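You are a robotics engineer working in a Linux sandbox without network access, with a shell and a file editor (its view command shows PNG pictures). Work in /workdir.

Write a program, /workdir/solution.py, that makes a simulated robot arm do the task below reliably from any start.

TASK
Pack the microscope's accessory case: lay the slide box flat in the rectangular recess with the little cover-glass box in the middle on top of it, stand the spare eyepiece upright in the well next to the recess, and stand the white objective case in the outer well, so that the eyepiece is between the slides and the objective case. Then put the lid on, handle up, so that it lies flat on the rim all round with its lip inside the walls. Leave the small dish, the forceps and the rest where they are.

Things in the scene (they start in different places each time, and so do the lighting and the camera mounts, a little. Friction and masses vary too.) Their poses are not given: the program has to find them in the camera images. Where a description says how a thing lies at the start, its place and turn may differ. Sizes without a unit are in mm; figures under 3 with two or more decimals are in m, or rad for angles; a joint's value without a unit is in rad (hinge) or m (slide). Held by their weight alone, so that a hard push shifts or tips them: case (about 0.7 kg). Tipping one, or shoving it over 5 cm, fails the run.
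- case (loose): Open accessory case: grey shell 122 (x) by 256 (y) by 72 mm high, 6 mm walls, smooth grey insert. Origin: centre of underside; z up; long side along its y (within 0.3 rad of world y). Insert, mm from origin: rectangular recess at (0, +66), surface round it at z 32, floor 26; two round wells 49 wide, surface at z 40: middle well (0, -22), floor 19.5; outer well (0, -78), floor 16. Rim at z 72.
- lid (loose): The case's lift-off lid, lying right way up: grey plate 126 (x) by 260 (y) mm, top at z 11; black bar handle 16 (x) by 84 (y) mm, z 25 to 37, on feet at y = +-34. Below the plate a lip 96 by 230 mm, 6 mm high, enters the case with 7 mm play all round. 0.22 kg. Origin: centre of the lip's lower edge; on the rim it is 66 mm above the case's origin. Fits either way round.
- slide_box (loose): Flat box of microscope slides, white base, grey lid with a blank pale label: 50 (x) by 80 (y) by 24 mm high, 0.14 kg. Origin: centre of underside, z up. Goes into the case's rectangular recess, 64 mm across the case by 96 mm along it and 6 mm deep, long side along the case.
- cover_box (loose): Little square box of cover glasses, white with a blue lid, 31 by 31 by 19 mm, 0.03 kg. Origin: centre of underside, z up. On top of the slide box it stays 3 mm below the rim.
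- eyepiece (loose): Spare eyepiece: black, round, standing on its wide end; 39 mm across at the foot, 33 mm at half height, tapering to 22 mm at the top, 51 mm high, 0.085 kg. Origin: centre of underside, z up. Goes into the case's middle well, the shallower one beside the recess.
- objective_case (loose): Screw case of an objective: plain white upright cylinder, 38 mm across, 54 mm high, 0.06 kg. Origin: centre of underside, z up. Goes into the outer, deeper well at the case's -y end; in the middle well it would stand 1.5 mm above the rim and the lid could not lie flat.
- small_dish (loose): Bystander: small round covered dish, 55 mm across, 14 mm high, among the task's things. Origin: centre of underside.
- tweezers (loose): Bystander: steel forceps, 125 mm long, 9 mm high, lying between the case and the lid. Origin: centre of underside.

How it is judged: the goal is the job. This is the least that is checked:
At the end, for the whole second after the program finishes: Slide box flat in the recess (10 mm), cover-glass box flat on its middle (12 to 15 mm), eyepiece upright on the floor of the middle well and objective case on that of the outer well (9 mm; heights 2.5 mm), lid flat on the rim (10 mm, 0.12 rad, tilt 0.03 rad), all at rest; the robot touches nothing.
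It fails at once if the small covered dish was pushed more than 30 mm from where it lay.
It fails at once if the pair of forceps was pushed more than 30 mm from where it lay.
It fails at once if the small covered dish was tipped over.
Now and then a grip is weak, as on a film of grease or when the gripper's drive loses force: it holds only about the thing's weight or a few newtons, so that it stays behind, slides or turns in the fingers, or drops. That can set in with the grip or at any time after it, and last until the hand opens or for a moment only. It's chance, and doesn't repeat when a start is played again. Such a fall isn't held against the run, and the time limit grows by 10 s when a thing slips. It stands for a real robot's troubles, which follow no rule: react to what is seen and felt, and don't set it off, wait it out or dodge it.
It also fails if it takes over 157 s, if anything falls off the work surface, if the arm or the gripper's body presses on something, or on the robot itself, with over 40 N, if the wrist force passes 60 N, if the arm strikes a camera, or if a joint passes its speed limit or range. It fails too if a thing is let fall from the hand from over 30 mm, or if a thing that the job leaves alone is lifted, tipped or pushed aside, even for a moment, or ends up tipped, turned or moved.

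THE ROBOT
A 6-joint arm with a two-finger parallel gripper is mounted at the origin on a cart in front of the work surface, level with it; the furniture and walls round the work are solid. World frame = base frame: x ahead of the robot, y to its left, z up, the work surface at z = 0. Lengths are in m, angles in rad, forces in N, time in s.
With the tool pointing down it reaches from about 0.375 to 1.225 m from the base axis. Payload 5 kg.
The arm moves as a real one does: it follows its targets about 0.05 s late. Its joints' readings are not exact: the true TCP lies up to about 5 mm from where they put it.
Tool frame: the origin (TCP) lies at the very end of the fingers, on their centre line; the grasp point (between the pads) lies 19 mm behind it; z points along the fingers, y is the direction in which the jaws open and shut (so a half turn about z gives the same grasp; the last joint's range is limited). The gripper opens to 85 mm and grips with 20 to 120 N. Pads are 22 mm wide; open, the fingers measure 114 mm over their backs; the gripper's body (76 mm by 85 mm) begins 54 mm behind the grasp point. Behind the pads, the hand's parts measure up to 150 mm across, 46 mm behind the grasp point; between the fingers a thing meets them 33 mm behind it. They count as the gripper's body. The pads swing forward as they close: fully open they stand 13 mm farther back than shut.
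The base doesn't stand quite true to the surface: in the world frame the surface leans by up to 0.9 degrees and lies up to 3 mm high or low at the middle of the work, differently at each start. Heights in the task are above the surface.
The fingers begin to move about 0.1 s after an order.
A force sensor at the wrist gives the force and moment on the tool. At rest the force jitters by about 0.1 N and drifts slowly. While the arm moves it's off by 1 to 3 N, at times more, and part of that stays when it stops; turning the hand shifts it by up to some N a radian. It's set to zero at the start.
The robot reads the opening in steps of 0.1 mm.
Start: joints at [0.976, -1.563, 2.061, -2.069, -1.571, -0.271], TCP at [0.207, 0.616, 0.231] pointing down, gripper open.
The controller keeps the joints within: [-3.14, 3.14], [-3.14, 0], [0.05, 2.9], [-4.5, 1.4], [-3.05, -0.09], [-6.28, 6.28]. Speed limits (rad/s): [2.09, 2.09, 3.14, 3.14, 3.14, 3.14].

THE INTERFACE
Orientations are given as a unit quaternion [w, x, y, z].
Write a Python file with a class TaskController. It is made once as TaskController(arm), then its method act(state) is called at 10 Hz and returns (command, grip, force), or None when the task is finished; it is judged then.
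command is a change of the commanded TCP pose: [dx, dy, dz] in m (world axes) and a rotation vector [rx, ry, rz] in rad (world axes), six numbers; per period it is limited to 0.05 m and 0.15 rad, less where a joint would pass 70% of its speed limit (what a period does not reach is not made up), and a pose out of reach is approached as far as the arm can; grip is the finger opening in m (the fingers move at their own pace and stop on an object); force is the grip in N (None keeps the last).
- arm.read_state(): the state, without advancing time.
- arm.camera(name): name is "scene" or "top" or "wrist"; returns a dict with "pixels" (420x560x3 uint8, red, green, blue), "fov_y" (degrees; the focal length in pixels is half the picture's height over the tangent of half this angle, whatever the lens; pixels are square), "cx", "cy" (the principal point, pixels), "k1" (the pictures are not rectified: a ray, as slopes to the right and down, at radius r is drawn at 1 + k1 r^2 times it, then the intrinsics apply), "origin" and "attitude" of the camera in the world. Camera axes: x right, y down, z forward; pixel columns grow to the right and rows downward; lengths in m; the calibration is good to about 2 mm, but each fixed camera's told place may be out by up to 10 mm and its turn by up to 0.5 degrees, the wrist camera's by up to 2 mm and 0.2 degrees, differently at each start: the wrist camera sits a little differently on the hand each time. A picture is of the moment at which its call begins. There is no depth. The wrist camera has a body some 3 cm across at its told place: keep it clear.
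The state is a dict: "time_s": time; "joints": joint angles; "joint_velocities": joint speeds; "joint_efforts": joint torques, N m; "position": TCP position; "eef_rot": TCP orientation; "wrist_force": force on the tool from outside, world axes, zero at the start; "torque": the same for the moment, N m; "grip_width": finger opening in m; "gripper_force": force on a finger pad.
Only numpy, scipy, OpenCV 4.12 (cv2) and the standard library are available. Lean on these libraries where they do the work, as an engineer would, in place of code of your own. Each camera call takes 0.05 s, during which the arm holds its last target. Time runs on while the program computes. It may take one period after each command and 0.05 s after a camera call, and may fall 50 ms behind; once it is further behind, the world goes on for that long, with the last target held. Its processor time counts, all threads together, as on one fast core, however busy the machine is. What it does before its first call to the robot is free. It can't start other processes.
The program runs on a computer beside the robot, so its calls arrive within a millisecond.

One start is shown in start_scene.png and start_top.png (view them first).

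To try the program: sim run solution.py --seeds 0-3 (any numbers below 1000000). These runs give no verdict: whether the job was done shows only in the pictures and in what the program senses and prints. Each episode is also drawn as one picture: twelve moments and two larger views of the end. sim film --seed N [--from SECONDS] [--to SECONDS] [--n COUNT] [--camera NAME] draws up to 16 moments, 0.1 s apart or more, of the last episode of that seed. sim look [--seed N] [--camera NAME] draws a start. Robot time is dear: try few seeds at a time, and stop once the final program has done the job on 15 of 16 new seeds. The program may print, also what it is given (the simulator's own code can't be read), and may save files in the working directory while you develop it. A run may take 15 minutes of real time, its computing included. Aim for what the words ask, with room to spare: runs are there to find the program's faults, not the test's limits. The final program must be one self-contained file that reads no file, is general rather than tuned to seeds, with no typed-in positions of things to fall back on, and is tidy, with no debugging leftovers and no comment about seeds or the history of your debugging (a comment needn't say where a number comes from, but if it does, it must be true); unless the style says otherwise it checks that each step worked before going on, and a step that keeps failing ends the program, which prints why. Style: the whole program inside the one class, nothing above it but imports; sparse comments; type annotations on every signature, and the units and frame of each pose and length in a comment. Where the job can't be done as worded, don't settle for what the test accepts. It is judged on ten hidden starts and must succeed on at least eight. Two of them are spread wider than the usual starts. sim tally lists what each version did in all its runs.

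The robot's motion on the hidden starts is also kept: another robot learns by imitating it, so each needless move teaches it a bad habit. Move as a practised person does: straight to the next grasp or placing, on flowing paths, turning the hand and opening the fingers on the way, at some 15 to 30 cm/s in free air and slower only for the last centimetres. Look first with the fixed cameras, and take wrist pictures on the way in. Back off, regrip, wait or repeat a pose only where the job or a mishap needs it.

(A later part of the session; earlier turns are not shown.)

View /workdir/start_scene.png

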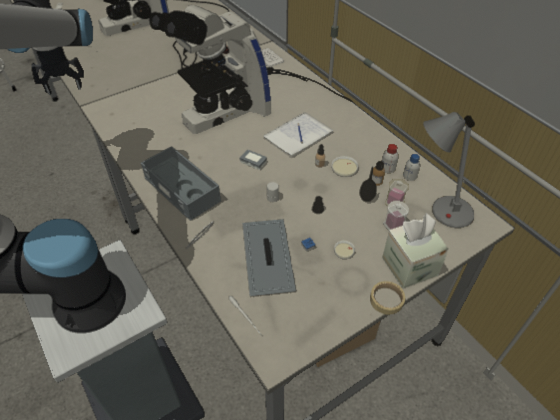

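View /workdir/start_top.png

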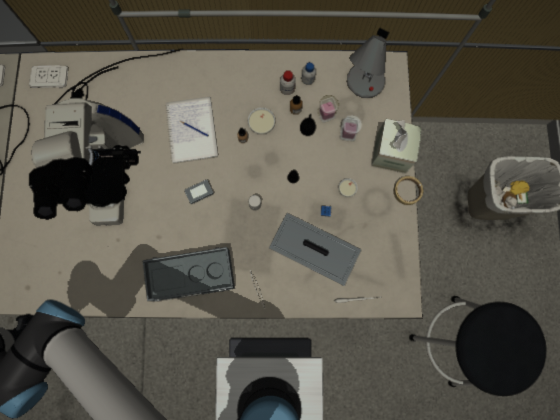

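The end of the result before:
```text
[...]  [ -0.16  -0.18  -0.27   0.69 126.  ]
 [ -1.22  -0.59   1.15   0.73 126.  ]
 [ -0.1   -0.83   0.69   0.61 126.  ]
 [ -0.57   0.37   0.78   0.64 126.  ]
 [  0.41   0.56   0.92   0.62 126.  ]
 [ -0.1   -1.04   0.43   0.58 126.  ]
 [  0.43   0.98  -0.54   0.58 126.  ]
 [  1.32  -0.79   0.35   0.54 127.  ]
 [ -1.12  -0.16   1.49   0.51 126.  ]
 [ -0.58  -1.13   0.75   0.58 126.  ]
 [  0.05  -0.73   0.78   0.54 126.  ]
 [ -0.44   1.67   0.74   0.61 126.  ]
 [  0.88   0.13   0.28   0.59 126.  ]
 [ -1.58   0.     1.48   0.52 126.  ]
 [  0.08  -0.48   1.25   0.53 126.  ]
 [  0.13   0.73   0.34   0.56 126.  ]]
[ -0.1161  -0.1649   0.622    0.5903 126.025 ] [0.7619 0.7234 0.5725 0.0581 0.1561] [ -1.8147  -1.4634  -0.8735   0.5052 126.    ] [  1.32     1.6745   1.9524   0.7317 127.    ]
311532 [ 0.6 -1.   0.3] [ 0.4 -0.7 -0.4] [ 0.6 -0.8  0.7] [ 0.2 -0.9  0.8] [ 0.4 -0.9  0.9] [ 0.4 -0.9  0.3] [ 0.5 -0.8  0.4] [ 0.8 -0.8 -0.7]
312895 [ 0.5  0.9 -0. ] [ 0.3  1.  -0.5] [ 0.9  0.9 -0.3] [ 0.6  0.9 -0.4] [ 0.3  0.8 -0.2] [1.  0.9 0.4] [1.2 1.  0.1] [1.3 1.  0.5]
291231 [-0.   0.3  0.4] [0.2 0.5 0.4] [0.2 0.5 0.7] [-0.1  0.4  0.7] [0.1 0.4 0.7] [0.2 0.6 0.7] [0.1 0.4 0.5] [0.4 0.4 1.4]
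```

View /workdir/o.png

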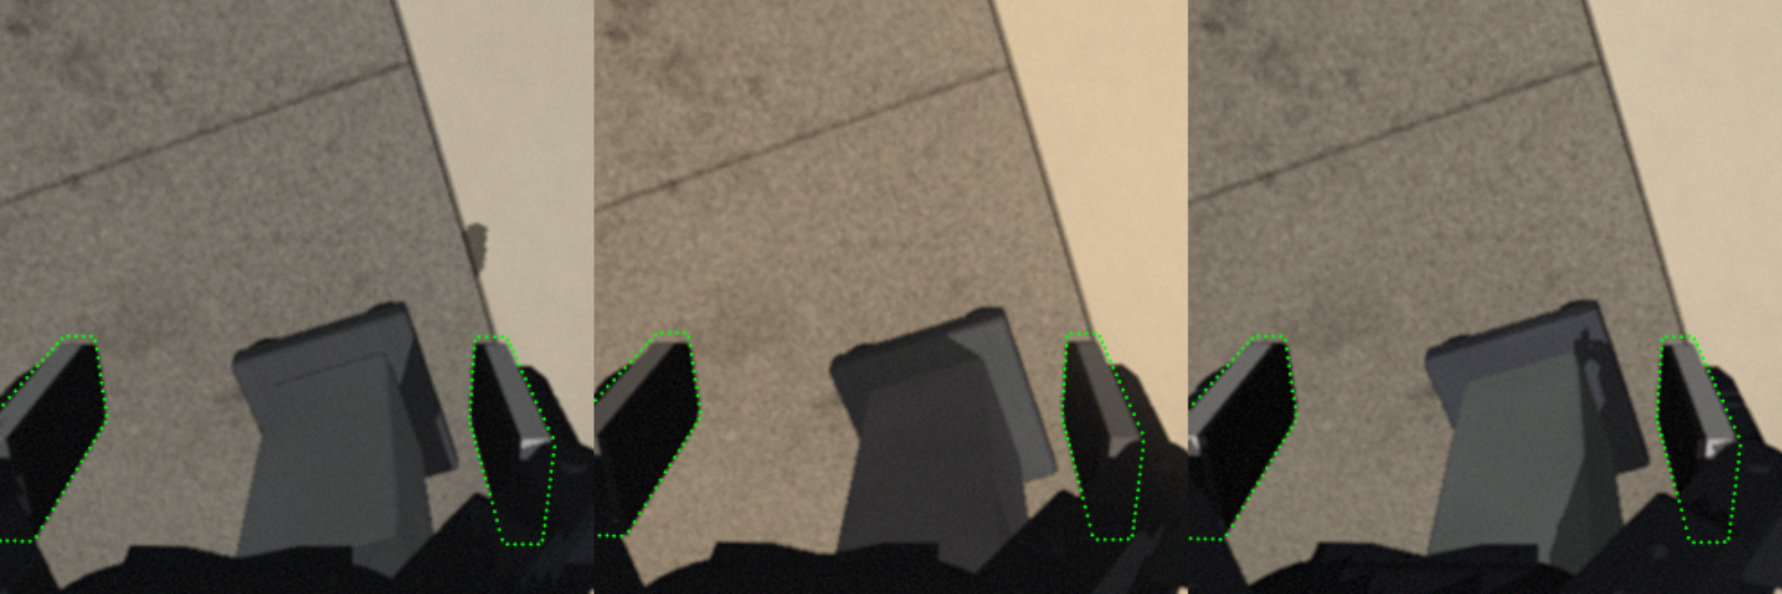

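```bash
cd /workdir; python3 - <<'E'
s=open('vis.py').read()
s=s.replace("slack = np.maximum(slack, 1e-5)\n        total = np.zeros(6)","slack = np.r_[np.maximum(slack, 1e-5), self.SW]\n        total = np.zeros(7)")
s=s.replace("pull) @ axes])","pull) @ axes, np.ones(len(at))])").replace("change = np.zeros(6)","change = np.zeros(7)").replace("total += change","total[:6] += change[:6]; self.swell = change[6]").replace("axes @ change[3:]","axes @ change[3:6]")
s=s.replace("    MARKS = {","    SW = 0.5\n    MARKS = {")
s=s.replace('"slide box": [((50, 80), 0, 24)]','"slide box": [((50, 80), 14, 24)]').replace('"cover box": [((31, 31), 0, 19)]','"cover box": [((30.6, 30.6), 14, 19)]')
s=s.replace('"slide box": [((50, 80), 24, 24), ((31','"slide box": [((31').replace('"cover box": [((31, 31), 19, 19)]','"cover box": []')
open('vis.py','w').write(s)
E
cat > t4.py <<'E'
from t3 import *
from scipy.optimize import minimize
D=[pickle.load(open(f'data/e{f}.pkl','rb')) for f in ['311532','312895','291231']]
S=pickle.load(open('sets.pkl','rb'));VV=[]
for d,i in zip(D,(0,10,8)):
    e=load(i);T.mount=mount(e['wrist'],e['state'])[0]
    VV.append([(kk,T.view(c,s)) for kk,c,s in d['pics']])
def rep(k):
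  for j,V in enumerate(VV):
    own=[(v,v.blind) for kk,v in V if kk==k];p=S[k][j][0];sl=np.array([.02,.02,.01,0,0,.2 if k not in('eye','obj') else 0]);n=N[k]
    T.SW=2;pa=T.fit(n,p,own,sl)[0];sw=T.swell;T.SW=.4
    print(k,'plane %.1f'%(p[2,3]*1000),'all',show(pa),'sw %.2f'%sw,'| 0+2',show(T.fit(n,p,own[::2],sl)[0]),'| 2',show(T.fit(n,p,own[2:],sl)[0]))
for k in N: rep(k)
# eyepiece profile
def cost(x):
    T.solids['eyepiece']=[T.prism((x[0],),0,x[3]),T.prism((x[1],),x[3],x[4]),T.prism((x[2],),x[4],51)];c=0
    for j,V in enumerate(VV):
        p=S['eye'][j][0]
        for _,v in V:
            if len(T.outline('eyepiece',p,v,v.blind)[0])<35: continue
            q=T.fit('eyepiece',p,[(v,v.blind)],np.array([.005,.005,0,0,0,0]),spans=(5,3,2))[0]
            pts,nr=T.outline('eyepiece',q,v,v.blind);at=T.project(v,pts);o=np.arange(-3,3.1,.25)
            g=cv2.remap(v.pixels.mean(2).astype(np.float32),(at[:,None]+nr[:,None]*o[:,None]).astype(np.float32),None,cv2.INTER_LINEAR)
            f=((g-g[:,:1])/(g[:,-1:]-g[:,:1]+1e-3)).mean(1);c+=np.minimum(((f-.5)*6)**2,2).mean()
    return c
T.SW=.01
r=minimize(cost,[38,32,22,15,30],method='Nelder-Mead',options=dict(maxfev=90,initial_simplex=np.array([38,32,22,15,30])+np.r_[np.zeros((1,5)),np.diag([-1,-1,1,-4,2])]));print(r.x,r.fun,cost([39,33,22,15,30]));cost(r.x);rep('eye')
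E
OPENBLAS_NUM_THREADS=1 python3 t4.py
```

```text
case plane 4.4 all   413.9   279.2   4.0 -0.290 sw 0.12 | 0+2   413.8   279.1   4.2 -0.290 | 2   414.1   280.2   3.9 -0.290
case plane 2.3 all   447.4   258.7   2.1 -0.212 sw 0.32 | 0+2   447.4   258.9   2.3 -0.212 | 2   447.4   259.3   2.2 -0.213
case plane -1.6 all   522.5   155.0  -2.8  0.171 sw 0.02 | 0+2   522.4   155.3  -2.5  0.171 | 2   522.5   156.4  -2.1  0.168
lid plane -1.5 all   452.4  -288.3  -1.9  2.792 sw -0.15 | 0+2   452.5  -288.2  -2.1  2.793 | 2   452.5  -288.1  -2.2  2.793
lid plane -3.8 all   552.1  -275.0  -1.7  2.461 sw -0.59 | 0+2   552.1  -274.8  -2.6  2.461 | 2   551.7  -275.0  -3.2  2.462
lid plane -1.3 all   433.0  -201.7  -1.1  0.490 sw -0.54 | 0+2   433.1  -201.5  -1.6  0.490 | 2   433.1  -201.3  -2.8  0.491
slide plane 0.7 all   554.7   127.6   1.1  2.250 sw -0.08 | 0+2   554.8   127.7   1.2  2.249 | 2   554.9   127.7   1.3  2.250
slide plane -2.0 all   674.9   166.3  -0.6  2.092 sw -0.28 | 0+2   674.9   166.4  -0.6  2.093 | 2   674.6   166.3  -1.6  2.093
slide plane -3.8 all   659.9  -219.4  -4.8  2.549 sw -0.12 | 0+2   659.8  -219.4  -4.9  2.549 | 2   660.6  -218.1  -2.6  2.545
cover plane -2.2 all   590.8  -120.0  -1.0  1.222 sw -0.06 | 0+2   590.9  -119.9  -0.7  1.223 | 2   590.6  -119.9  -1.4  1.223
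cover plane -4.1 all   692.9   -49.1  -3.4  1.342 sw -0.02 | 0+2   693.0   -49.0  -3.1  1.343 | 2   692.5   -49.1  -4.2  1.344
cover plane -2.9 all   665.2   262.5  -0.8  1.271 sw -0.47 | 0+2   665.2   262.7  -1.0  1.273 | 2   663.7   262.8  -4.9  1.278
eye plane -1.2 all   621.4    43.0   1.1 -0.031 sw -1.40 | 0+2   620.2    42.7  -2.3 -0.031 | 2   618.4    42.9  -6.3 -0.031
eye plane -4.6 all   681.1  -133.8  -3.6  0.075 sw -1.23 | 0+2   680.0  -134.0  -7.4  0.075 | 2   678.6  -134.4 -10.8  0.075
eye plane -3.5 all   684.6    45.5  -1.0 -0.098 sw -0.99 | 0+2   682.4    44.9  -5.9 -0.098 | 2   680.2    44.8 -11.5 -0.098
obj plane 0.3 all   652.9   266.9   0.5  0.092 sw -0.45 | 0+2   652.9   266.9   0.3  0.092 | 2   651.8   266.8  -1.8  0.092
obj plane -2.7 all   590.4   -71.5  -3.6  0.062 sw -0.62 | 0+2   588.8   -71.8  -6.8  0.062 | 2   589.0   -71.8  -6.8  0.062
obj plane -3.6 all   667.7   -48.2  -1.5 -0.115 sw -0.97 | 0+2   666.4   -48.3  -4.2 -0.115 | 2   665.3   -48.2  -6.7 -0.115
[37.6708 31.923  21.7329  5.1303 26.4513] 15.040334701538086 33.18266
eye plane -1.2 all   621.7    43.2   1.5 -0.031 sw -0.57 | 0+2   621.7    43.2   1.0 -0.031 | 2   620.1    43.2  -2.6 -0.031
eye plane -4.6 all   681.6  -133.7  -3.1  0.075 sw -0.71 | 0+2   681.4  -133.7  -4.0  0.075 | 2   680.2  -133.9  -7.1  0.075
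eye plane -3.5 all   684.2    44.8  -1.0 -0.098 sw -0.96 | 0+2   684.1    45.1  -2.3 -0.098 | 2   682.0    45.0  -7.0 -0.098
```

```bash
cd /workdir; cat > solution.py <<'E'
from collections import deque
from collections.abc import Callable, Iterator, Sequence
from types import SimpleNamespace
from typing import Any

import cv2
import numpy as np
from scipy.spatial.transform import Rotation


class TaskController:
    """Packs the accessory case and puts its lid on.

    Lengths are in m, angles in rad and forces in N unless marked otherwise. A "pose" is a 4x4
    matrix from a thing's frame to the world. A "stance" is the hand's [x, y, z, yaw, pitch] in
    the world; at pitch 0 the fingers point down and yaw is the heading of the tool's x axis.
    """

    class Mishap(Exception):
        """A step did not work out and has to be tried again."""

    JOB = ("slide box", "cover box", "eyepiece", "objective case", "lid")
    ROUND = ("eyepiece", "objective case")

    # Prisms in mm, in the thing's frame: (diameter or x, y size), z from, z to, [x, y centre].
    BULK = {"case": ((122, 256), 0, 72), "lid": ((126, 260), 0, 11), "slide box": ((50, 80), 0, 24),
            "cover box": ((31, 31), 0, 19), "eyepiece": ((39,), 0, 51), "objective case": ((38,), 0, 54)}
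    SILHOUETTES = {
        "case": [((122, 256), 0, 70)],
        "lid": [((126, 260), 6, 11)],
        "slide box": [((50, 80), 14, 24)],
        "cover box": [((30.6, 30.6), 14, 19)],
        "eyepiece": [((37.4,), 0, 6), ((31.4,), 6, 26.5), ((21.2,), 26.5, 51)],
        "objective case": [((37.4,), 0, 54)],
    }
    MARKS = {
        "case": [((110, 114), 32, 32, (0, 65)), ((110, 130), 40, 40, (0, -57)), ((64, 96), 32, 32, (0, 66)),
                 ((49,), 40, 40, (0, -22)), ((49,), 40, 40, (0, -78))],
        "lid": [((16, 84), 27, 35)],
        "slide box": [((31, 50), 24, 24)],
        "objective case": [((37.4,), 54, 54)],
    }
    # Seen from above: height (m), turns to try, least score, and (cue, inner size, outer size in mm, sign).
    LOOKS = {
        "lid": (0.02, np.arange(0, np.pi, np.pi / 24), 1.0, [("grey", (126, 260), (146, 280), 1),
                                                             ("light", (14, 80), (40, 110), -1)]),
        "case": (0.05, np.arange(-0.5, 0.51, 0.1), 0.4, [("grey", (126, 260), (146, 280), 1)]),
        "cover box": (0.019, [0], 0.4, [("blue", (32,), (56,), 1)]),
        "eyepiece": (0.025, [0], 0.5, [("dark", (36,), (66,), 1)]),
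        "slide box": (0.024, np.arange(0, np.pi, np.pi / 12), 0.5, [("grey", (52, 82), (68, 98), 1),
                                                                    ("light", (28, 48), (48, 78), 1)]),
        "objective case": (0.054, [0], 0.4, [("white", (36,), (52,), 1)]),
    }
    # Height of the TCP above the thing's underside, its width there, and the opening on the way in (m).
    GRIPS = {"slide box": (0.0075, 0.050, 0.061), "cover box": (0.006, 0.031, 0.045),
             "eyepiece": (0.031, 0.022, 0.044), "objective case": (0.029, 0.038, 0.052),
             "lid": (0.017, 0.016, 0.040)}
    # Where each thing's origin belongs, in the case's frame (m).
    SEATS = {"slide box": (0, 0.066, 0.026), "cover box": (0, 0.066, 0.050), "eyepiece": (0, -0.022, 0.0195),
             "objective case": (0, -0.078, 0.016), "lid": (0, 0, 0.066)}

    PERIOD = 0.1  # s
    SPEED, ACCELERATION, TURN_RATE = 0.28, 0.7, 1.5  # m/s, m/s^2, rad/s
    CREEP = 0.015  # m/s, for the last millimetres before contact
    GRIP_FORCE = 25.0
    CARRY, CRUISE = 0.11, 0.13  # heights above the bench of a carried thing's underside and of the empty TCP
    CAMERA = np.array([0.079, 0.017, -0.142])  # wrist camera in the tool frame
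    CLEAR = (0.76, -0.34, 0.30)  # world x max, y min, y max of the room between the bench's tall equipment
    TRIES = 5

    def __init__(self, arm: Any) -> None:
        cv2.setNumThreads(1)
        self.arm = arm
        self.bulk = {name: self.prism(*part) for name, part in self.BULK.items()}
        self.solids = {name: [self.prism(*p) for p in parts] for name, parts in self.SILHOUETTES.items()}
        self.marks = {name: [self.prism(*p) for p in parts] for name, parts in self.MARKS.items()}
        self.poses: dict[str, np.ndarray] = {}
        self.rough: dict[str, np.ndarray] = {}  # world positions as the top camera saw them
        self.fixes: dict[str, np.ndarray] = {}  # world positions on the bench as the wrist camera saw them
        self.clutter = np.zeros((0, 3))  # world points of whatever else is on the bench
        self.mount = np.zeros(3)  # error of the wrist camera's told place, tool frame
        self.held = np.eye(4)  # the gripped thing in the tool frame
        self.stance = np.zeros(5)  # as last commanded
        self.speed = self.opening = self.gripped = self.packing_yaw = 0.0
        self.state: dict[str, Any] = {}
        self.forces: deque[np.ndarray] = deque(maxlen=8)
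        self.steps = self.work()

    def act(self, state: dict[str, Any]) -> tuple[np.ndarray, float, float] | None:
        self.state = state
        self.forces.append(np.array(state["wrist_force"]))
        command = next(self.steps, None)
        return None if command is None else (command, self.opening, self.GRIP_FORCE)

    # ---- the job

    def work(self) -> Iterator[np.ndarray]:
        hand = self.tool_pose(self.state)
        self.stance = np.r_[hand[:3, 3], self.heading(hand), 0]
        self.opening = self.state["grip_width"]
        try:
            self.survey()
            for name in self.JOB:
                yield from self.pack(name)
        except self.Mishap as why:
            print(f"Stopped: {why}")
            return
        print("The case is packed and closed.")

    def pack(self, name: str) -> Iterator[np.ndarray]:
        for attempt in range(self.TRIES):
            try:
                yield from self.fetch(name)
                yield from self.deliver(name)
                return
            except self.Mishap as why:
                print(f"{self.state['time_s']:.1f} s, {name}: {why}")
                self.speed = 0
                yield from self.release()
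                yield from self.rise(0.12, 0)
        raise self.Mishap(f"the {name} is not in place after {self.TRIES} tries")

    def fetch(self, name: str) -> Iterator[np.ndarray]:
        if name not in self.fixes:
            self.poses[name] = self.expected(name)
        stance = self.choose_grasp(name)
        grasp = np.linalg.inv(self.poses[name]) @ self.hand_pose(stance)
        views: list[SimpleNamespace] = []

        def look(view: SimpleNamespace, last: bool) -> np.ndarray:
            if not self.locate(name, view, views) and last:
                raise self.Mishap("it is not where it was expected")
            return self.stance_of(self.poses[name] @ grasp, stance[3])

        self.opening = self.GRIPS[name][2]
        if (yield from self.travel(stance, self.ground(stance) + self.CRUISE, look)):
            raise self.Mishap("the fingers met something on the way down")
        self.held = np.linalg.inv(self.hand_pose(self.stance)) @ self.poses[name]
        yield from self.grip(name)

    def deliver(self, name: str) -> Iterator[np.ndarray]:
        if "case" not in self.fixes:
            self.poses["case"] = self.expected("case")
        views: list[SimpleNamespace] = []
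        above = np.array([0, 0, 0.004, 0, 0])

        def look(view: SimpleNamespace, last: bool) -> np.ndarray:
            self.inspect_hold(name, view)
            if name != "lid":
                self.hide(view, view.hand @ self.held, [self.bulk[name]])
                if not self.locate("case", view, views) and last and not views:
                    raise self.Mishap("the case cannot be made out")
            return self.seat_stance(name) + above

        height = self.poses["case"][2, 3] + self.CARRY + self.held[2, 3]
        yield from self.travel(self.seat_stance(name) + above, height, look, name, self.CREEP)
        early = yield from self.touch_down(name, self.seat_stance(name)[2])
        self.poses[name] = self.hand_pose(self.stance) @ self.held
        if early > 0.005:
            raise self.Mishap("it stands too high")
        yield from self.release()
        last = name == self.JOB[-1]
        yield from self.rise(self.poses["case"][2, 3] + (0.16 if last else 0.09), 0 if last else 0.13)
        self.confirm(name, self.wrist_view())

    def seat(self, name: str) -> np.ndarray:
        return self.poses["case"] @ self.frame(self.SEATS[name])

    def seat_stance(self, name: str) -> np.ndarray:
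        """The stance that stands the held thing on its seat, however it sits in the fingers."""
        up = self.held[:3, 2]
        stance = np.array([0, 0, 0, self.heading(self.poses["case"]) + self.packing_yaw, np.arctan2(-up[0], -up[2])])
        stance[:3] = self.seat(name)[:3, 3] - self.hand_pose(stance)[:3, :3] @ self.held[:3, 3]
        return stance

    def choose_grasp(self, name: str) -> np.ndarray:
        """The stance that needs least turning while it keeps the hand and its camera clear."""
        pose = self.poses[name]
        height, _, opening = self.GRIPS[name]
        spacing = np.pi / 18 if name in self.ROUND else np.pi / 2 if name == "cover box" else np.pi
        yaws = self.heading(pose) + np.pi / 2 + spacing * np.arange(-54, 55)
        final = self.heading(self.poses["case"]) + self.packing_yaw
        obstacles = self.obstacles(name)

        def cost(stance: np.ndarray) -> float:
            turning = abs(stance[3] - final) + 0.5 * abs(stance[3] - self.stance[3])
            return turning + self.crowding(stance, opening, obstacles)

        return min((np.r_[pose[:3, 3] + (0, 0, height), yaw, 0] for yaw in yaws[abs(yaws - final) <= np.pi]), key=cost)

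    def obstacles(self, name: str) -> np.ndarray:
        """World points on the sides of everything near the named thing."""
        points = [self.clutter]
        for other in self.poses.keys() - {name}:
            low, high = self.bulk[other].reshape(2, -1, 3)
            rings = np.linspace(low, high, 5)
            shell = np.linspace(rings, np.roll(rings, 1, axis=1), 1 if other in self.ROUND else 32).reshape(-1, 3)
            points.append(self.apply(self.expected(other), shell))
        points = np.vstack(points)
        return points[np.linalg.norm(points[:, :2] - self.poses[name][:2, 3], axis=1) < 0.13]

    def crowding(self, stance: np.ndarray, opening: float, obstacles: np.ndarray) -> float:
        hand = self.hand_pose(stance)
        x, y, _ = self.apply(hand, self.CAMERA)
        outside = max(0, x - self.CLEAR[0], (x > 0.62) * (self.CLEAR[1] - y), (x > 0.52) * (y - self.CLEAR[2]))
        local = self.apply(np.linalg.inv(hand), obstacles)
        gap = 0.014
        for box in self.hand_boxes(opening):
            beyond = np.maximum(box.min(0) - local, local - box.max(0))
            gap = (np.linalg.norm(np.maximum(beyond, 0), axis=1) + np.minimum(beyond.max(1), 0)).min(initial=gap)
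        return 200 * outside + 10 * (1 - gap / 0.014) ** 2

    # ---- motion

    def step(self, stance: np.ndarray) -> np.ndarray:
        turn = Rotation.from_matrix(self.hand_pose(stance)[:3, :3] @ self.hand_pose(self.stance)[:3, :3].T)
        command = np.r_[stance[:3] - self.stance[:3], turn.as_rotvec()]
        self.stance = np.array(stance)
        return command

    def timed(self, path: np.ndarray, exit_speed: float) -> np.ndarray:
        """Resamples a dense path of stances into one stance a period."""
        moves = np.diff(path, axis=0)
        length = np.linalg.norm(moves[:, :3], axis=1)
        along = moves[:, :3] / length[:, None]
        bend = np.linalg.norm(np.gradient(along, axis=0), axis=1) / length + 1e-6
        turn = np.linalg.norm(moves[:, 3:], axis=1) / length + 1e-6
        left = length[::-1].cumsum()[::-1]
        speed = np.minimum(np.minimum(self.SPEED, self.TURN_RATE / turn), np.sqrt(self.ACCELERATION / bend))
        if along[-1, 2] < -0.5:
            speed = np.minimum(speed, 0.02 + 3.5 * left)
        gain = 2 * self.ACCELERATION * np.r_[0, length.cumsum()]
        square = np.r_[self.speed, speed[1:], exit_speed] ** 2
        square = np.minimum.accumulate(square - gain) + gain
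        square = np.minimum.accumulate((square + gain)[::-1])[::-1] - gain
        speed = np.sqrt(np.maximum(square, 1e-8))
        time = np.r_[0, (2 * length / (speed[1:] + speed[:-1])).cumsum()]
        ticks = np.linspace(0, time[-1], max(1, round(time[-1] / self.PERIOD)) + 1)[1:]
        self.speed = exit_speed
        return np.stack([np.interp(ticks, time, column) for column in path.T], axis=1)

    def route(self, goal: np.ndarray, height: float) -> np.ndarray:
        """Stances up to a world height, across and down to the goal, with the corners rounded."""
        start = self.stance
        corners = [start[:3], np.r_[goal[:2], max(height, goal[2] + 0.03)], goal[:3]]
        if start[1] > 0.5 and np.interp(0.35, (goal[1], start[1]), (goal[0], start[0])) > 0.38:
            corners.insert(1, np.array([0.40, 0.30, (start[2] + height) / 2]))  # round the microscope
        elif start[2] < height - 0.005:
            corners.insert(1, np.r_[start[:2], height])
        points, share = [corners[0]], np.linspace(0, 1, 30)[:, None]
        for before, corner, after in zip(corners, corners[1:], corners[2:]):
            ends = []
            for other in (before, after):
                leg = other - corner
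                cut = min(0.04, 0.8 * abs(leg[2])) if not leg[:2].any() else min(0.12, 0.5 * np.linalg.norm(leg))
                ends.append(corner + leg * cut / (np.linalg.norm(leg) + 1e-9))
            points.extend((1 - share) ** 2 * ends[0] + 2 * share * (1 - share) * corner + share ** 2 * ends[1])
        points = np.array(points + [corners[-1]])
        run = np.r_[0, np.linalg.norm(np.diff(points, axis=0), axis=1).cumsum()]
        dense = np.linspace(0, run[-1], int(run[-1] / 0.002) + 3)
        first = run[8] if corners[1][2] > start[2] else 0
        done = np.clip((dense - first) / max(run[-12] - first, 1e-3), 0, 1)[:, None]
        angles = start[3:] + (goal[3:] - start[3:]) * done ** 2 * (3 - 2 * done)
        return np.c_[np.stack([np.interp(dense, run, column) for column in points.T], axis=1), angles]

    def travel(self, goal: np.ndarray, height: float, look: Callable[[SimpleNamespace, bool], np.ndarray] | None = None,
               load: str | None = None, exit_speed: float = 0.0) -> Iterator[np.ndarray]:
        """Moves to a stance that two wrist pictures correct on the way in; true if it bumps into something."""
        stances = self.timed(self.route(goal, height), exit_speed)
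        offset = np.linalg.norm(stances[:, :2] - goal[:2], axis=1)
        second = max(1, int(np.argmax((offset < 0.008) & (np.gradient(stances[:, 2]) < 0))))
        first = max(0, min(int(np.argmax(offset < 0.065)), second - 3))
        wanted, shift, view = np.zeros(5), np.zeros(5), None
        for i, stance in enumerate(stances):
            if load:
                self.feel(load)
            if view is not None:
                wanted, view = look(view, i > second) - goal, None
            if look and i in (first, second):
                view = self.wrist_view()
            if i > second and self.pushed() > 8:
                yield self.halt()
                return True
            shift += (wanted - shift) * max(0.55, 1 / (len(stances) - i))
            yield self.step(stance + shift)
        return False

    def rise(self, height: float, exit_speed: float) -> Iterator[np.ndarray]:
        goal = self.stance.copy()
        goal[2] = max(height, goal[2] + 0.02)
        for stance in self.timed(np.linspace(self.stance, goal, 30), exit_speed):
            yield self.step(stance)

    def halt(self) -> np.ndarray:
        self.speed = 0.0
        return self.step(np.r_[self.stance[:2], self.state["position"][2], self.stance[3:]])

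    def pushed(self) -> float:
        """How much the upward force on the hand has just risen."""
        return self.forces[-1][2] - np.median(np.array(self.forces)[:-1, 2])

    def touch_down(self, name: str, height: float) -> Iterator[np.ndarray]:
        """Creeps down to contact; returns how far above the expected TCP height that came."""
        while self.speed and self.pushed() < 2.5:
            self.feel(name)
            if self.stance[2] < height - 0.009:
                raise self.Mishap("it met nothing to stand on")
            yield self.step(self.stance - (0, 0, self.CREEP * self.PERIOD, 0, 0))
        early = self.state["position"][2] - height
        self.opening = self.gripped + 0.011
        yield self.halt()
        return early

    def grip(self, name: str) -> Iterator[np.ndarray]:
        yield self.step(self.stance)
        self.opening, width = 0.0, np.inf
        for tick in range(15):
            yield self.step(self.stance)
            before, width = width, self.state["grip_width"]
            if tick and before - width < 0.0005:
                break
        self.gripped = width
        if not -0.004 < width - self.GRIPS[name][1] < (0.013 if name == "eyepiece" else 0.004):
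            raise self.Mishap(f"the fingers shut to {width * 1000:.0f} mm")

    def feel(self, name: str) -> None:
        if self.state["grip_width"] < self.GRIPS[name][1] - 0.005:
            raise self.Mishap("it slipped out of the fingers")

    def release(self) -> Iterator[np.ndarray]:
        self.opening = self.gripped + 0.011
        for _ in range(10):
            if self.state["grip_width"] > self.opening - 0.003:
                return
            yield self.step(self.stance)

    # ---- where things are

    def survey(self) -> None:
        """Finds everything with the top camera, and the wrist camera's true place from the pads."""
        top = self.view(self.arm.camera("top"))
        self.align_camera(self.wrist_view())
        grid = np.stack(np.meshgrid(np.arange(0.24, 0.86, 0.003), np.arange(-0.54, 0.52, 0.003), [0]), -1)[:, :, 0]
        free = (abs(grid[..., 0] - 0.55) < 0.23) & (abs(grid[..., 1] + 0.02) < 0.42)
        taken = np.zeros(top.blind.shape, np.uint8)
        for name, (height, turns, least, _) in self.LOOKS.items():
            col, row = self.pixel(top, grid + (0, 0, height))
            scores = self.match(name, self.cues(top, grid + (0, 0, height)), turns) * (free & (taken[row, col] == 0))
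            turn, row, col = np.unravel_index(scores.argmax(), scores.shape)
            if scores.max() < least:
                raise self.Mishap(f"the top camera does not show the {name}")
            pose = self.frame(grid[row, col], (0, 0, turns[turn]))
            if name not in self.ROUND:
                pose = self.search(name, pose, top, 0.007, np.arange(0, 1.5, 0.15) if name == "cover box" else (-0.06, 0, 0.06))
                pose = self.fit(name, pose, [top], (0.005, 0.005, 0, 0, 0, 0.1), spans=(2, 1.5, 1.5))[0]
            self.poses[name], self.rough[name] = pose, pose[:3, 3].copy()
            self.cover(top, taken, pose, [self.bulk[name]])
        col, row = self.pixel(top, grid)
        odd = (self.cues(top, grid)["odd"] > 0.5) & (taken[row, col] == 0)
        self.clutter = grid[::2, ::2][odd[::2, ::2]] + (0, 0, 0.012)
        self.packing_yaw = -np.pi / 2 if self.poses["case"][1, 3] > 0 else np.pi / 2  # camera towards the middle

    def align_camera(self, view: SimpleNamespace) -> None:
        half, tip = self.pad_tip(self.state["grip_width"])
        self.solids["pads"] = [self.prism((22, 7), tip - 37.5, tip, (0, side * (half + 3.5))) for side in (-1, 1)]
        view.blind[:] = 0
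        axes = view.hand[:3, :3]
        pads, quality = self.fit("pads", view.hand, [view], (0.002, 0.002, 0.001, 0, 0, 0), axes, (7, 5, 3, 2, 2))
        if quality > 0.4:
            self.mount = (view.hand[:3, 3] - pads[:3, 3]) @ axes

    def ground(self, at: np.ndarray) -> float:
        """World height of the bench: a plane through the things measured so far, drawn towards level."""
        seen = np.reshape(list(self.fixes.values()), (-1, 3))
        rows = np.r_[np.c_[seen[:, :2] - (0.55, 0), np.ones(len(seen))], np.diag([0.15, 0.15, 0.4])]
        plane = np.linalg.lstsq(rows, np.r_[seen[:, 2], 0, 0, 0], rcond=None)[0]
        return float(plane @ (at[0] - 0.55, at[1], 1))

    def expected(self, name: str) -> np.ndarray:
        """The best known pose: the top camera's view is corrected by what the wrist camera has found."""
        pose = self.poses[name].copy()
        if name not in self.fixes:
            errors = [self.fixes[other] - self.rough[other] for other in self.fixes]
            pose[:3, 3] = self.rough[name] + (np.mean(errors, axis=0) if errors else 0)
            pose[2, 3] = self.ground(pose[:3, 3])
        return pose

    def locate(self, name: str, view: SimpleNamespace, earlier: list[SimpleNamespace]) -> bool:
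        """Refines a resting thing's pose from a wrist view together with the earlier ones that showed it."""
        spin = 0 if name in self.ROUND else 0.1
        known = name in self.fixes
        slack = (0.002, 0.002, 0.001, 0, 0, 0.01) if known and name == "case" else (0.01, 0.01, 0.004, 0, 0, spin)
        for reach, views in ((0.005, earlier + [view]), (0.03, [view]))[not known:]:
            turns = (0, -0.12, 0.12) if name == "cover box" else (0,)
            pose = self.poses[name] if known and reach < 0.01 else self.search(name, self.poses[name], view, reach, turns)
            pose, quality = self.fit(name, pose, views, slack)
            if quality > (0.3 if name == "case" else 0.45):
                earlier[:] = views
                self.poses[name], self.fixes[name] = pose, pose[:3, 3].copy()
                return True
        return False

    def inspect_hold(self, name: str, view: SimpleNamespace) -> None:
        """Measures how the thing sits in the fingers."""
        pose, quality = self.fit(name, view.hand @ self.held, [view], (0.001, 0.001, 0.002, 0, 0.02, 0), view.hand[:3, :3])

    def confirm(self, name: str, view: SimpleNamespace) -> None:
        spin = 0 if name in self.ROUND else 0.05
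        pose, quality = self.fit(name, self.poses[name], [view], (0.003, 0.003, 0.002, 0, 0, spin))
        self.poses[name] = pose

    # ---- pictures

    def wrist_view(self) -> SimpleNamespace:
        state = self.arm.read_state()
        view = self.view(self.arm.camera("wrist"))
        view.hand = self.tool_pose(state)
        view.origin = view.origin + view.hand[:3, :3] @ self.mount
        self.hide(view, view.hand, self.hand_boxes(state["grip_width"])[:-2])
        view.blind[-36:] = 1
        return view

    @staticmethod
    def view(shot: dict[str, Any]) -> SimpleNamespace:
        """A picture with its camera model, its relative brightness and blueness gradients and a blind mask."""
        image = cv2.GaussianBlur(shot["pixels"].astype(np.float32), (5, 5), 0.8)
        level = cv2.blur(image, (15, 15)) + 15
        mix = np.array([[1 / 3, 1 / 3, 1 / 3], [-1, 0, 1]], np.float32)
        slopes = [cv2.transform(cv2.Sobel(image, -1, dx, 1 - dx, scale=1 / 8) / level, mix) for dx in (1, 0)]
        return SimpleNamespace(
            pixels=shot["pixels"], slopes=cv2.merge(slopes), blind=np.zeros(image.shape[:2], np.uint8),
            origin=np.array(shot["origin"]), axes=Rotation.from_quat(shot["attitude"], scalar_first=True).as_matrix(),
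            focal=len(image) / 2 / np.tan(np.radians(shot["fov_y"]) / 2), k1=shot["k1"],
            centre=np.array([shot["cx"], shot["cy"]]))

    @staticmethod
    def project(view: SimpleNamespace, points: np.ndarray) -> np.ndarray:
        """World points to pixel (column, row)."""
        local = (points - view.origin) @ view.axes
        slope = local[..., :2] / np.maximum(local[..., 2:], 0.01)
        spread = np.minimum(slope[..., :1] ** 2 + slope[..., 1:] ** 2, 2.0)
        return slope * (1 + view.k1 * spread) * view.focal + view.centre

    def pixel(self, view: SimpleNamespace, points: np.ndarray) -> np.ndarray:
        at = np.clip(self.project(view, points).round().astype(int), 0, np.array(view.blind.shape[::-1]) - 1)
        return np.moveaxis(at, -1, 0)

    def cover(self, view: SimpleNamespace, mask: np.ndarray, pose: np.ndarray, parts: list[np.ndarray]) -> None:
        for part in parts:
            hull = cv2.convexHull(self.project(view, self.apply(pose, part)).round().astype(np.int32))
            cv2.fillConvexPoly(mask, hull, 1)
            cv2.polylines(mask, [hull], True, 1, 6)

    def hide(self, view: SimpleNamespace, pose: np.ndarray, parts: list[np.ndarray]) -> None:
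        self.cover(view, view.blind, pose, parts)

    def cues(self, view: SimpleNamespace, grid: np.ndarray) -> dict[str, np.ndarray]:
        """Colour cues at a grid of world points, relative to the beige bench, so that shadows hardly count."""
        def ramp(values: np.ndarray, low: float, high: float) -> np.ndarray:
            return np.clip((values - low) / (high - low), 0, 1)

        colour = cv2.remap(view.pixels, self.project(view, grid).astype(np.float32), None, cv2.INTER_LINEAR)
        colour = np.log(colour.astype(np.float32) + 8)
        colour -= np.median(colour[::3, ::3], axis=(0, 1))
        light, tint = colour.mean(2), colour[..., 2] - colour[..., 0]
        blue = ramp(tint, 0.35, 0.6) * ramp(colour[..., 2], -1, -0.6)
        dark = ramp(-light, 0.7, 1.1) * (1 - blue)
        return {"blue": blue, "dark": dark, "grey": np.maximum(ramp(tint, 0.02, 0.07), dark),
                "light": np.clip(light, -1.5, 0.5), "white": ramp(tint, 0.02, 0.06) * ramp(light, -0.2, 0),
                "odd": np.maximum(ramp(abs(tint), 0.05, 0.11), ramp(light, 0.08, 0.2))}

    def match(self, name: str, cues: dict[str, np.ndarray], turns: Sequence[float]) -> np.ndarray:
        """For each turn, how much every cell of a 3 mm grid looks like the thing's middle."""
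        scores = np.zeros((len(turns), *cues["light"].shape), np.float32)
        for cue, inner, outer, sign in self.LOOKS[name][3]:
            cells = int(np.linalg.norm(outer) / 6) + 1
            y, x = np.mgrid[-cells:cells + 1, -cells:cells + 1] * 3.0
            for score, turn in zip(scores, turns):
                u, v = x * np.cos(turn) + y * np.sin(turn), y * np.cos(turn) - x * np.sin(turn)
                inside, around = (np.clip(0.5 - (np.hypot(u, v) - size[0] / 2 if len(size) == 1 else np.maximum(
                    abs(u) - size[0] / 2, abs(v) - size[1] / 2)) / 3, 0, 1) for size in (inner, outer))
                kernel = inside / inside.sum() - (around - inside) / (around - inside).sum()
                score += sign * cv2.filter2D(cues[cue], -1, kernel.astype(np.float32))
        return scores

    def outline(self, name: str, pose: np.ndarray, view: SimpleNamespace) -> tuple[np.ndarray, np.ndarray]:
        """World points along the thing's visible edges, and the edges' outward normals in the picture."""
        solids = self.solids[name]
        facing = (view.origin - pose[:3, 3]) @ pose[:3, 2] > 0.06
        parts = [self.apply(pose, part) for part in solids + (self.marks.get(name, []) if facing else [])]
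        flats = [self.project(view, part).astype(np.float32) for part in parts]
        hulls = [cv2.convexHull(flat, returnPoints=False).ravel() for flat in flats]
        found = []
        for i, (part, flat, hull) in enumerate(zip(parts, flats, hulls)):
            after = np.roll(hull, -1)
            sides = flat[after] - flat[hull]
            length = np.linalg.norm(sides, axis=1) + 1e-6
            count = np.ceil(length / np.clip(length.sum() / 60, 4, 12)).astype(int)
            side = np.repeat(np.arange(len(hull)), count)
            share = (np.arange(len(side)) - (count.cumsum() - count)[side] + 0.5) / count[side]
            points = part[hull][side] + share[:, None] * (part[after] - part[hull])[side]
            at = self.project(view, points)
            col, row = self.pixel(view, points)
            keep = (view.blind[row, col] == 0) & np.all((at > 5) & (at < np.array(view.blind.shape[::-1]) - 6), axis=1)
            if i < len(solids):
                for j in set(range(len(solids))) - {i}:
                    keep &= [cv2.pointPolygonTest(flats[j][hulls[j]], p, False) < 0 for p in at.tolist()]
            elif name == "case":
                rise = (pose[2, 3] + 0.071 - points[:, 2:]) / (view.origin[2] - points[:, 2:])
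                at_rim = self.apply(np.linalg.inv(pose), points + rise * (view.origin - points))
                keep &= np.all(abs(at_rim[:, :2]) < (0.054, 0.121), axis=1)
            found.append(np.c_[points, (sides[:, ::-1] * (1, -1) / length[:, None])[side]][keep])
        found = np.vstack(found)
        return found[:, :3], found[:, 3:]

    @staticmethod
    def strength(view: SimpleNamespace, at: np.ndarray, normals: np.ndarray, along: Sequence[int] = (0,)) -> np.ndarray:
        """How strong an edge (0 to 1) lies across each normal, at that normal's row of pixel positions."""
        normals = normals[:, None].astype(np.float32)
        places = (at + shift * normals[..., ::-1] * (1, -1) for shift in along)
        slopes = sum(cv2.remap(view.slopes, place.astype(np.float32), None, cv2.INTER_LINEAR) for place in places)
        across = abs(slopes[..., :2] * normals[..., :1] + slopes[..., 2:] * normals[..., 1:]) / len(along)
        return (across / (across + np.float32((0.05, 0.03)))) @ np.float32((0.45, 0.55))

    def search(self, name: str, pose: np.ndarray, view: SimpleNamespace, reach: float,
               turns: Sequence[float] = (0,)) -> np.ndarray:
        """The level shift and turn about the vertical that put most of the outline on edges."""
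        spacing = 2.2 * np.linalg.norm(pose[:3, 3] - view.origin) / view.focal
        line = np.arange(-np.ceil(reach / spacing), np.ceil(reach / spacing) + 1) * spacing
        shifts = np.stack(np.meshgrid(line, line, [0]), -1).reshape(-1, 3)
        best, most = pose, 0.0
        for turn in turns:
            trial = pose.copy()
            trial[:3, :3] = Rotation.from_rotvec((0, 0, turn)).as_matrix() @ pose[:3, :3]
            points, normals = self.outline(name, trial, view)
            if len(points) < 8:
                continue
            skip = len(points) // 70 + 1
            score = self.strength(view, self.project(view, points[::skip, None] + shifts), normals[::skip]).mean(0)
            trial[:3, 3] += shifts[score.argmax()]
            if score.max() > most:
                best, most = trial, score.max()
        return best

    def edge_misses(self, view: SimpleNamespace, at: np.ndarray, normals: np.ndarray,
                    span: float) -> tuple[np.ndarray, np.ndarray]:
        """Pixels from each outline point to the best edge along its normal, and that edge's weight."""
        offsets = np.arange(-span - 1, span + 1.1, 0.5)
        profile = self.strength(view, at[:, None] + normals[:, None] * offsets[:, None], normals, (-2, 0, 2))
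        inner = profile[:, 1:-1]
        merit = inner * ((inner >= profile[:, :-2]) & (inner > profile[:, 2:])) * np.exp(-0.5 * (offsets[1:-1] / span) ** 2)
        pick = merit.argmax(1) + 1
        before, peak, after = (profile[np.arange(len(pick)), pick + k] for k in (-1, 0, 1))
        fraction = np.clip(0.25 * (after - before) / (abs(2 * peak - before - after) + 1e-6), -0.25, 0.25)
        return offsets[pick] + fraction, np.clip((peak - 0.15) / 0.3, 0, 1) * (merit.max(1) > 0)

    def fit(self, name: str, pose: np.ndarray, views: list[SimpleNamespace], slack: Sequence[float],
            axes: np.ndarray = np.eye(3), spans: Sequence[float] = (6, 4, 2.5, 2)) -> tuple[np.ndarray, float]:
        """Pulls the outline onto the views' edges; returns the pose and the share on edges in the last view.

        slack is how far the pose may be out along and about the given axes; spans are in pixels.
        A seventh unknown swells the outline, so that depth rests on parallax more than on size.
        """
        stiffness = np.r_[np.maximum(slack, 1e-5), 0.6] ** -2.0
        pose, total, quality = pose.copy(), np.zeros(7), 0.0
        for span in spans:
            rows, misses, weights = [], [], []
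            for view in views:
                points, normals = self.outline(name, pose, view)
                if len(points) < 12:
                    return pose, 0.0
                at = self.project(view, points)
                miss, weight = self.edge_misses(view, at, normals, span)
                moved = self.project(view, points[:, None] + 1e-4 * np.eye(3)) - at[:, None]
                pull = np.sum(moved * normals[:, None], axis=-1) / 1e-4
                rows.append(np.c_[pull @ axes, np.cross(points - pose[:3, 3], pull) @ axes, np.ones(len(at))])
                misses.append(miss)
                weights.append(weight)
                quality = float(np.mean(weight * (abs(miss) < 1.3)))
            rows, misses, weights = np.vstack(rows), np.concatenate(misses), np.concatenate(weights)
            change = np.zeros(7)
            for _ in range(4):
                trusted = rows.T * 0.3 * weights / (1 + ((misses - rows @ change) / (0.35 * span)) ** 2)
                change = np.linalg.solve(trusted @ rows + np.diag(stiffness), trusted @ misses - stiffness * total)
            total[:6] += change[:6]
            pose[:3, 3] += axes @ change[:3]
            pose[:3, :3] = Rotation.from_rotvec(axes @ change[3:6]).as_matrix() @ pose[:3, :3]
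        return pose, quality

    # ---- geometry

    @staticmethod
    def prism(size: Sequence[float], low: float, high: float, centre: Sequence[float] = (0, 0)) -> np.ndarray:
        """Corners in m of an upright box or cylinder given in mm."""
        if len(size) == 1:
            angle = np.linspace(0, 2 * np.pi, 24, endpoint=False)
            ring = np.c_[np.cos(angle), np.sin(angle)] * size[0] * 0.503
        else:
            ring = np.array([[1, 1], [-1, 1], [-1, -1], [1, -1]]) * size / 2
        return np.vstack([np.c_[ring + centre, np.full(len(ring), z)] for z in sorted({low, high})]) / 1000

    @staticmethod
    def pad_tip(opening: float) -> tuple[float, float]:
        """Tool-frame y and z in mm of a pad's inner tip, which swings back as the fingers open."""
        half = opening * 500
        return half, float(np.sqrt(57.5 ** 2 - (half - 5.7) ** 2) - 57.2)

    def hand_boxes(self, opening: float) -> list[np.ndarray]:
        """Corners in the tool frame of the pads, knuckles, links, body and camera."""
        half, tip = self.pad_tip(opening)
        finger = [((22, 14), tip - 40, tip, half + 7), ((26, 26), tip - 58, tip - 40, half + 19),
                  ((34, 24), -105, tip - 55, half / 2 + 34)]
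        boxes = [self.prism(size, low, high, (0, side * y)) for size, low, high, y in finger for side in (-1, 1)]
        return boxes + [self.prism((76, 85), -170, -73), self.prism((36, 36), -18, 18) + self.CAMERA]

    @staticmethod
    def frame(position: Sequence[float], rotation: Sequence[float] = (0, 0, 0)) -> np.ndarray:
        pose = np.eye(4)
        pose[:3, :3], pose[:3, 3] = Rotation.from_rotvec(rotation).as_matrix(), position
        return pose

    @staticmethod
    def apply(pose: np.ndarray, points: np.ndarray) -> np.ndarray:
        return points @ pose[:3, :3].T + pose[:3, 3]

    @staticmethod
    def heading(pose: np.ndarray) -> float:
        return float(np.arctan2(pose[1, 0], pose[0, 0]))

    def tool_pose(self, state: dict[str, Any]) -> np.ndarray:
        return self.frame(state["position"], Rotation.from_quat(state["eef_rot"], scalar_first=True).as_rotvec())

    def hand_pose(self, stance: np.ndarray) -> np.ndarray:
        return self.frame(stance[:3], Rotation.from_euler("ZYX", (stance[3], stance[4], np.pi)).as_rotvec())

    @staticmethod
    def stance_of(hand: np.ndarray, near_yaw: float) -> np.ndarray:
        yaw, pitch, _ = Rotation.from_matrix(hand[:3, :3]).as_euler("ZYX")
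        return np.r_[hand[:3, 3], near_yaw + (yaw - near_yaw + np.pi) % (2 * np.pi) - np.pi, pitch]
E
cat > hook.py <<'E'

import pickle, sys, time as _t
class _Arm:
    def __init__(s,a,o): s.a,s.o=a,o
    def read_state(s): return s.a.read_state()
    def camera(s,n):
        st=s.a.read_state();c=s.a.camera(n);s.o.shots.append((n,c,st));return c
class TaskController(Base):
    def __init__(s,arm):
        s.shots=[];s.log=[];s.fits=[];s.ev=[];super().__init__(_Arm(arm,s));s.raw=arm
    def view(s,shot):
        v=Base.view(shot);v.idx=len(s.shots)-1;return v
    def fit(s,name,pose,views,*a,**k):
        r=super().fit(name,pose,views,*a,**k)
        s.fits.append(dict(t=s.state['time_s'],by=sys._getframe(1).f_code.co_name,name=name,p0=pose.copy(),p=r[0].copy(),q=r[1],idx=[v.idx for v in views],origin=views[-1].origin,blind=np.packbits(views[-1].blind),hand=getattr(views[-1],'hand',None),case=s.poses.get('case')));return r
    def touch_down(s,*a):
        e=yield from super().touch_down(*a);s.ev.append((s.state['time_s'],'touch %s early %.1f width %.1f'%(a[0],e*1000,s.gripped*1000)));return e
    def act(s,st):
        t=_t.process_time()
        try: r=super().act(st)
        except Exception:
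            import traceback;traceback.print_exc(file=sys.stdout);r=None
        s.log.append((st,s.stance.copy(),s.opening,_t.process_time()-t))
        if r is None or len(s.log)%50==0:
            n='%06d'%(s.shots[0][1]['origin'][0]*1e6)
            pickle.dump(dict(shots=s.shots,log=s.log,fits=s.fits,ev=s.ev,poses=s.poses),open(f'/workdir/data/r{n}.pkl','wb'))
            if r is None or len(s.log)==50: print('ID',n)
        return r
E
cat > dev.sh <<'E'
#!/bin/bash
# usage: dev.sh seeds [extra hook file]
cd /workdir
(sed 's/^class TaskController:/class Base:/' solution.py; cat hook.py $2) > dev.py
sim run dev.py --seeds $1 > log
awk '/^seed [0-9]+:/{s=$2+0} /ID /{print "mv data/r"$2".pkl data/run"s".pkl"}' log | uniq | sh
grep -v -E "ID |printed:" log | sed 's/(forces smoothed.*limit)//'
E
chmod +x dev.sh
cat > rep.py <<'E'
from u import *
import sys,solution
T=solution.TaskController(None)
def mk(d,f):
    v=T.view(d['shots'][f['idx'][-1]][1]);v.origin=f['origin'];v.blind=np.unpackbits(f['blind']).reshape(420,560);return v
def draw(n,pose,v,txt=''):
    im=(255*(v.pixels[:,:,::-1]/255.)**.8).astype(np.uint8);im[v.blind>0,2]=np.minimum(im[v.blind>0,2],215)+40
    for u in T.project(v,T.outline(n,pose,v)[0]): cv2.circle(im,u.round().astype(int),1,(0,255,0),-1)
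    cv2.putText(im,txt,(5,20),0,.65,(0,0,255),2);return im
def sheet(ims,path,w=5,sc=.7):
    ims=ims+[ims[0]*0]*(-len(ims)%w);cv2.imwrite(path,cv2.resize(np.vstack([np.hstack(ims[i:i+w]) for i in range(0,len(ims),w)]),None,fx=sc,fy=sc,interpolation=cv2.INTER_AREA))
if __name__=='__main__':
  d=pickle.load(open(f'data/run{sys.argv[1]}.pkl','rb'));a,b=map(float,sys.argv[2:4]) if len(sys.argv)>2 else (0.01,999)
  ims=[];L=[e for e in d['ev']]
  for f in d['fits']:
    if not a<=f['t']<=b or f['name']=='pads': continue
    dp=(f['p'][:3,3]-f['p0'][:3,3])*1000;r=Ro.from_matrix(f['p'][:3,:3]@f['p0'][:3,:3].T).as_rotvec()
    if f['by']=='inspect_hold': dp=dp@f['hand'][:3,:3];r=r@f['hand'][:3,:3]
    x=T.apply(np.linalg.inv(f['case']),f['p'][:3,3])*1000 if f['by']=='confirm' else f['p'][:3,3]*1000
    L.append((f['t'],'%-12s %-14s n%d q%.2f at %s d %s r %s'%(f['by'],f['name'],len(f['idx']),f['q'],x.round(1),dp.round(1),r.round(3))))
    ims.append(draw(f['name'],f['p'],mk(d,f),'%.1f %s %.2f'%(f['t'],f['by'],f['q'])))
  for t,l in sorted(L,key=lambda a:a[0]):
    if a<=t<=b: print('%.2f'%t,l)
  if ims: sheet(ims[:36],'o.png',6 if len(ims)>12 else 4,.6 if len(ims)>12 else .85)
  if len(sys.argv)>4:
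    for st,s,o,c in d['log']:
      if a<=st['time_s']<=b: print('%.2f'%st['time_s'],(st['position']*1000).round(1),'cmd z %.1f yaw %.2f p %.2f'%(s[2]*1000,s[3],s[4]),'F',st['wrist_force'].round(1),'w %.1f/%.0f gf %.1f cpu %.3f'%(st['grip_width']*1000,o*1000,st['gripper_force'],c))
E
./dev.sh 0; python3 rep.py 0
```

```text
seed 0: ran (21.47 s, 0.33 s of it while the program computed)
  peaks : {'wrist_N': 45.49, 'joint_speed': 0.43}
    7.6 s, slide box: it stands too high
    14.6 s, cover box: it is not where it was expected
    15.4 s, cover box: it is not where it was expected
    17.9 s, cover box: the fingers shut to 0 mm
    19.3 s, cover box: it is not where it was expected
    19.9 s, cover box: it is not where it was expected
    Stopped: the cover box is not in place after 5 tries
seed 0 drawn, picture: /workdir/pics/film_46_0.png
1 run
3.27 locate       slide box      n1 q0.93 at [558.  128.1   0.6] d [-0.1  0.9  0.6] r [ 0.     0.    -0.011]
3.62 locate       slide box      n2 q0.98 at [556.6 128.2   2.7] d [-1.3  0.1  2.1] r [-0.     0.     0.001]
6.47 inspect_hold slide box      n1 q0.59 at [480.3 262.2 106.7] d [1.5 0.1 5.1] r [-0.     0.006 -0.   ]
6.47 locate       case           n1 q0.44 at [414.4 279.1   3.8] d [-0.3 -0.4  1.2] r [ 0.    -0.     0.012]
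6.83 inspect_hold slide box      n1 q0.14 at [443.  326.6  95.1] d [-0.   0.2  3.2] r [-0.     0.001 -0.   ]
6.83 locate       case           n2 q0.33 at [414.2 279.    3.4] d [-0.2 -0.2 -0.4] r [ 0.    -0.    -0.001]
7.62 touch slide box early 7.7 width 49.3
8.57 locate       slide box      n1 q0.83 at [433.4 341.4  32.8] d [ 0.4 -0.9 -4.3] r [-0.    0.    0.01]
8.82 locate       slide box      n2 q0.86 at [433.7 341.9  31. ] d [ 0.4  0.5 -1.8] r [-0.     0.     0.001]
10.38 inspect_hold slide box      n1 q0.78 at [433.9 342.   30.8] d [ 0.  -0.   0.4] r [-0.     0.004  0.   ]
10.38 locate       case           n1 q0.41 at [414.8 278.8   3.6] d [ 0.5 -0.2  0.2] r [ 0.     0.    -0.007]
11.03 inspect_hold slide box      n1 q0.88 at [434.7 341.6 105.4] d [ 0.2 -0.1  0.7] r [-0.     0.014  0.   ]
11.03 locate       case           n2 q0.37 at [414.9 279.    3.7] d [0.1 0.2 0.1] r [ 0.  0. -0.]
12.32 touch slide box early 1.1 width 49.3
12.82 confirm      slide box      n1 q0.84 at [ 1.1 66.6 26.9] d [ 1.2  0.3 -0.2] r [-0.     0.     0.004]
14.22 locate       cover box      n1 q0.23 at [526.7  -5.3   3.7] d [0.2 1.  0.1] r [ 0.    -0.    -0.007]
14.57 locate       cover box      n1 q0.23 at [524.3 -20.1   3.6] d [ 0.9 -0.7  0. ] r [ 0.     0.    -0.038]
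15.22 locate       cover box      n1 q0.31 at [519.5 -15.3   3.4] d [-0.4  1.1 -0.1] r [-0.    -0.     0.049]
15.38 locate       cover box      n1 q0.39 at [517.9 -15.7   3.3] d [-0.3  0.7 -0.3] r [-0.    -0.     0.036]
16.02 locate       cover box      n1 q0.46 at [518.6 -20.1   3.9] d [-0.7 -0.   0.3] r [ 0.    -0.     0.044]
16.18 locate       cover box      n2 q0.37 at [518.8 -19.7   4.3] d [0.1 0.4 0.3] r [ 0.    -0.     0.033]
16.18 locate       cover box      n1 q0.53 at [517.5 -19.    3.6] d [ 0.6 -0.6 -0.3] r [ 0.    -0.     0.046]
19.02 locate       cover box      n1 q0.26 at [517.8 -16.3   3.8] d [0.3 2.7 0.2] r [ 0.    -0.     0.081]
19.02 locate       cover box      n1 q0.34 at [488.8  11.2   3.6] d [-2.8 -0.5  0. ] r [ 0.    -0.    -0.006]
19.27 locate       cover box      n1 q0.25 at [517.6 -16.2   3.8] d [0.1 2.9 0.2] r [ 0.    -0.     0.076]
19.27 locate       cover box      n1 q0.35 at [540.7  11.7   3.6] d [-0.2  0.8  0.1] r [-0.    -0.     0.039]
19.73 locate       cover box      n1 q0.27 at [517.9 -15.7   3.7] d [0.4 3.3 0.1] r [-0.    -0.     0.073]
19.73 locate       cover box      n1 q0.37 at [513.7 -26.4   3.2] d [-0.2 -0.2 -0.4] r [-0.     0.    -0.037]
19.88 locate       cover box      n1 q0.27 at [517.7 -15.8   3.8] d [0.2 3.3 0.2] r [ 0.    -0.     0.075]
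19.88 locate       cover box      n1 q0.38 at [509.8 -26.6   4.4] d [-0.6 -0.4  0.8] r [ 0.     0.    -0.027]
```

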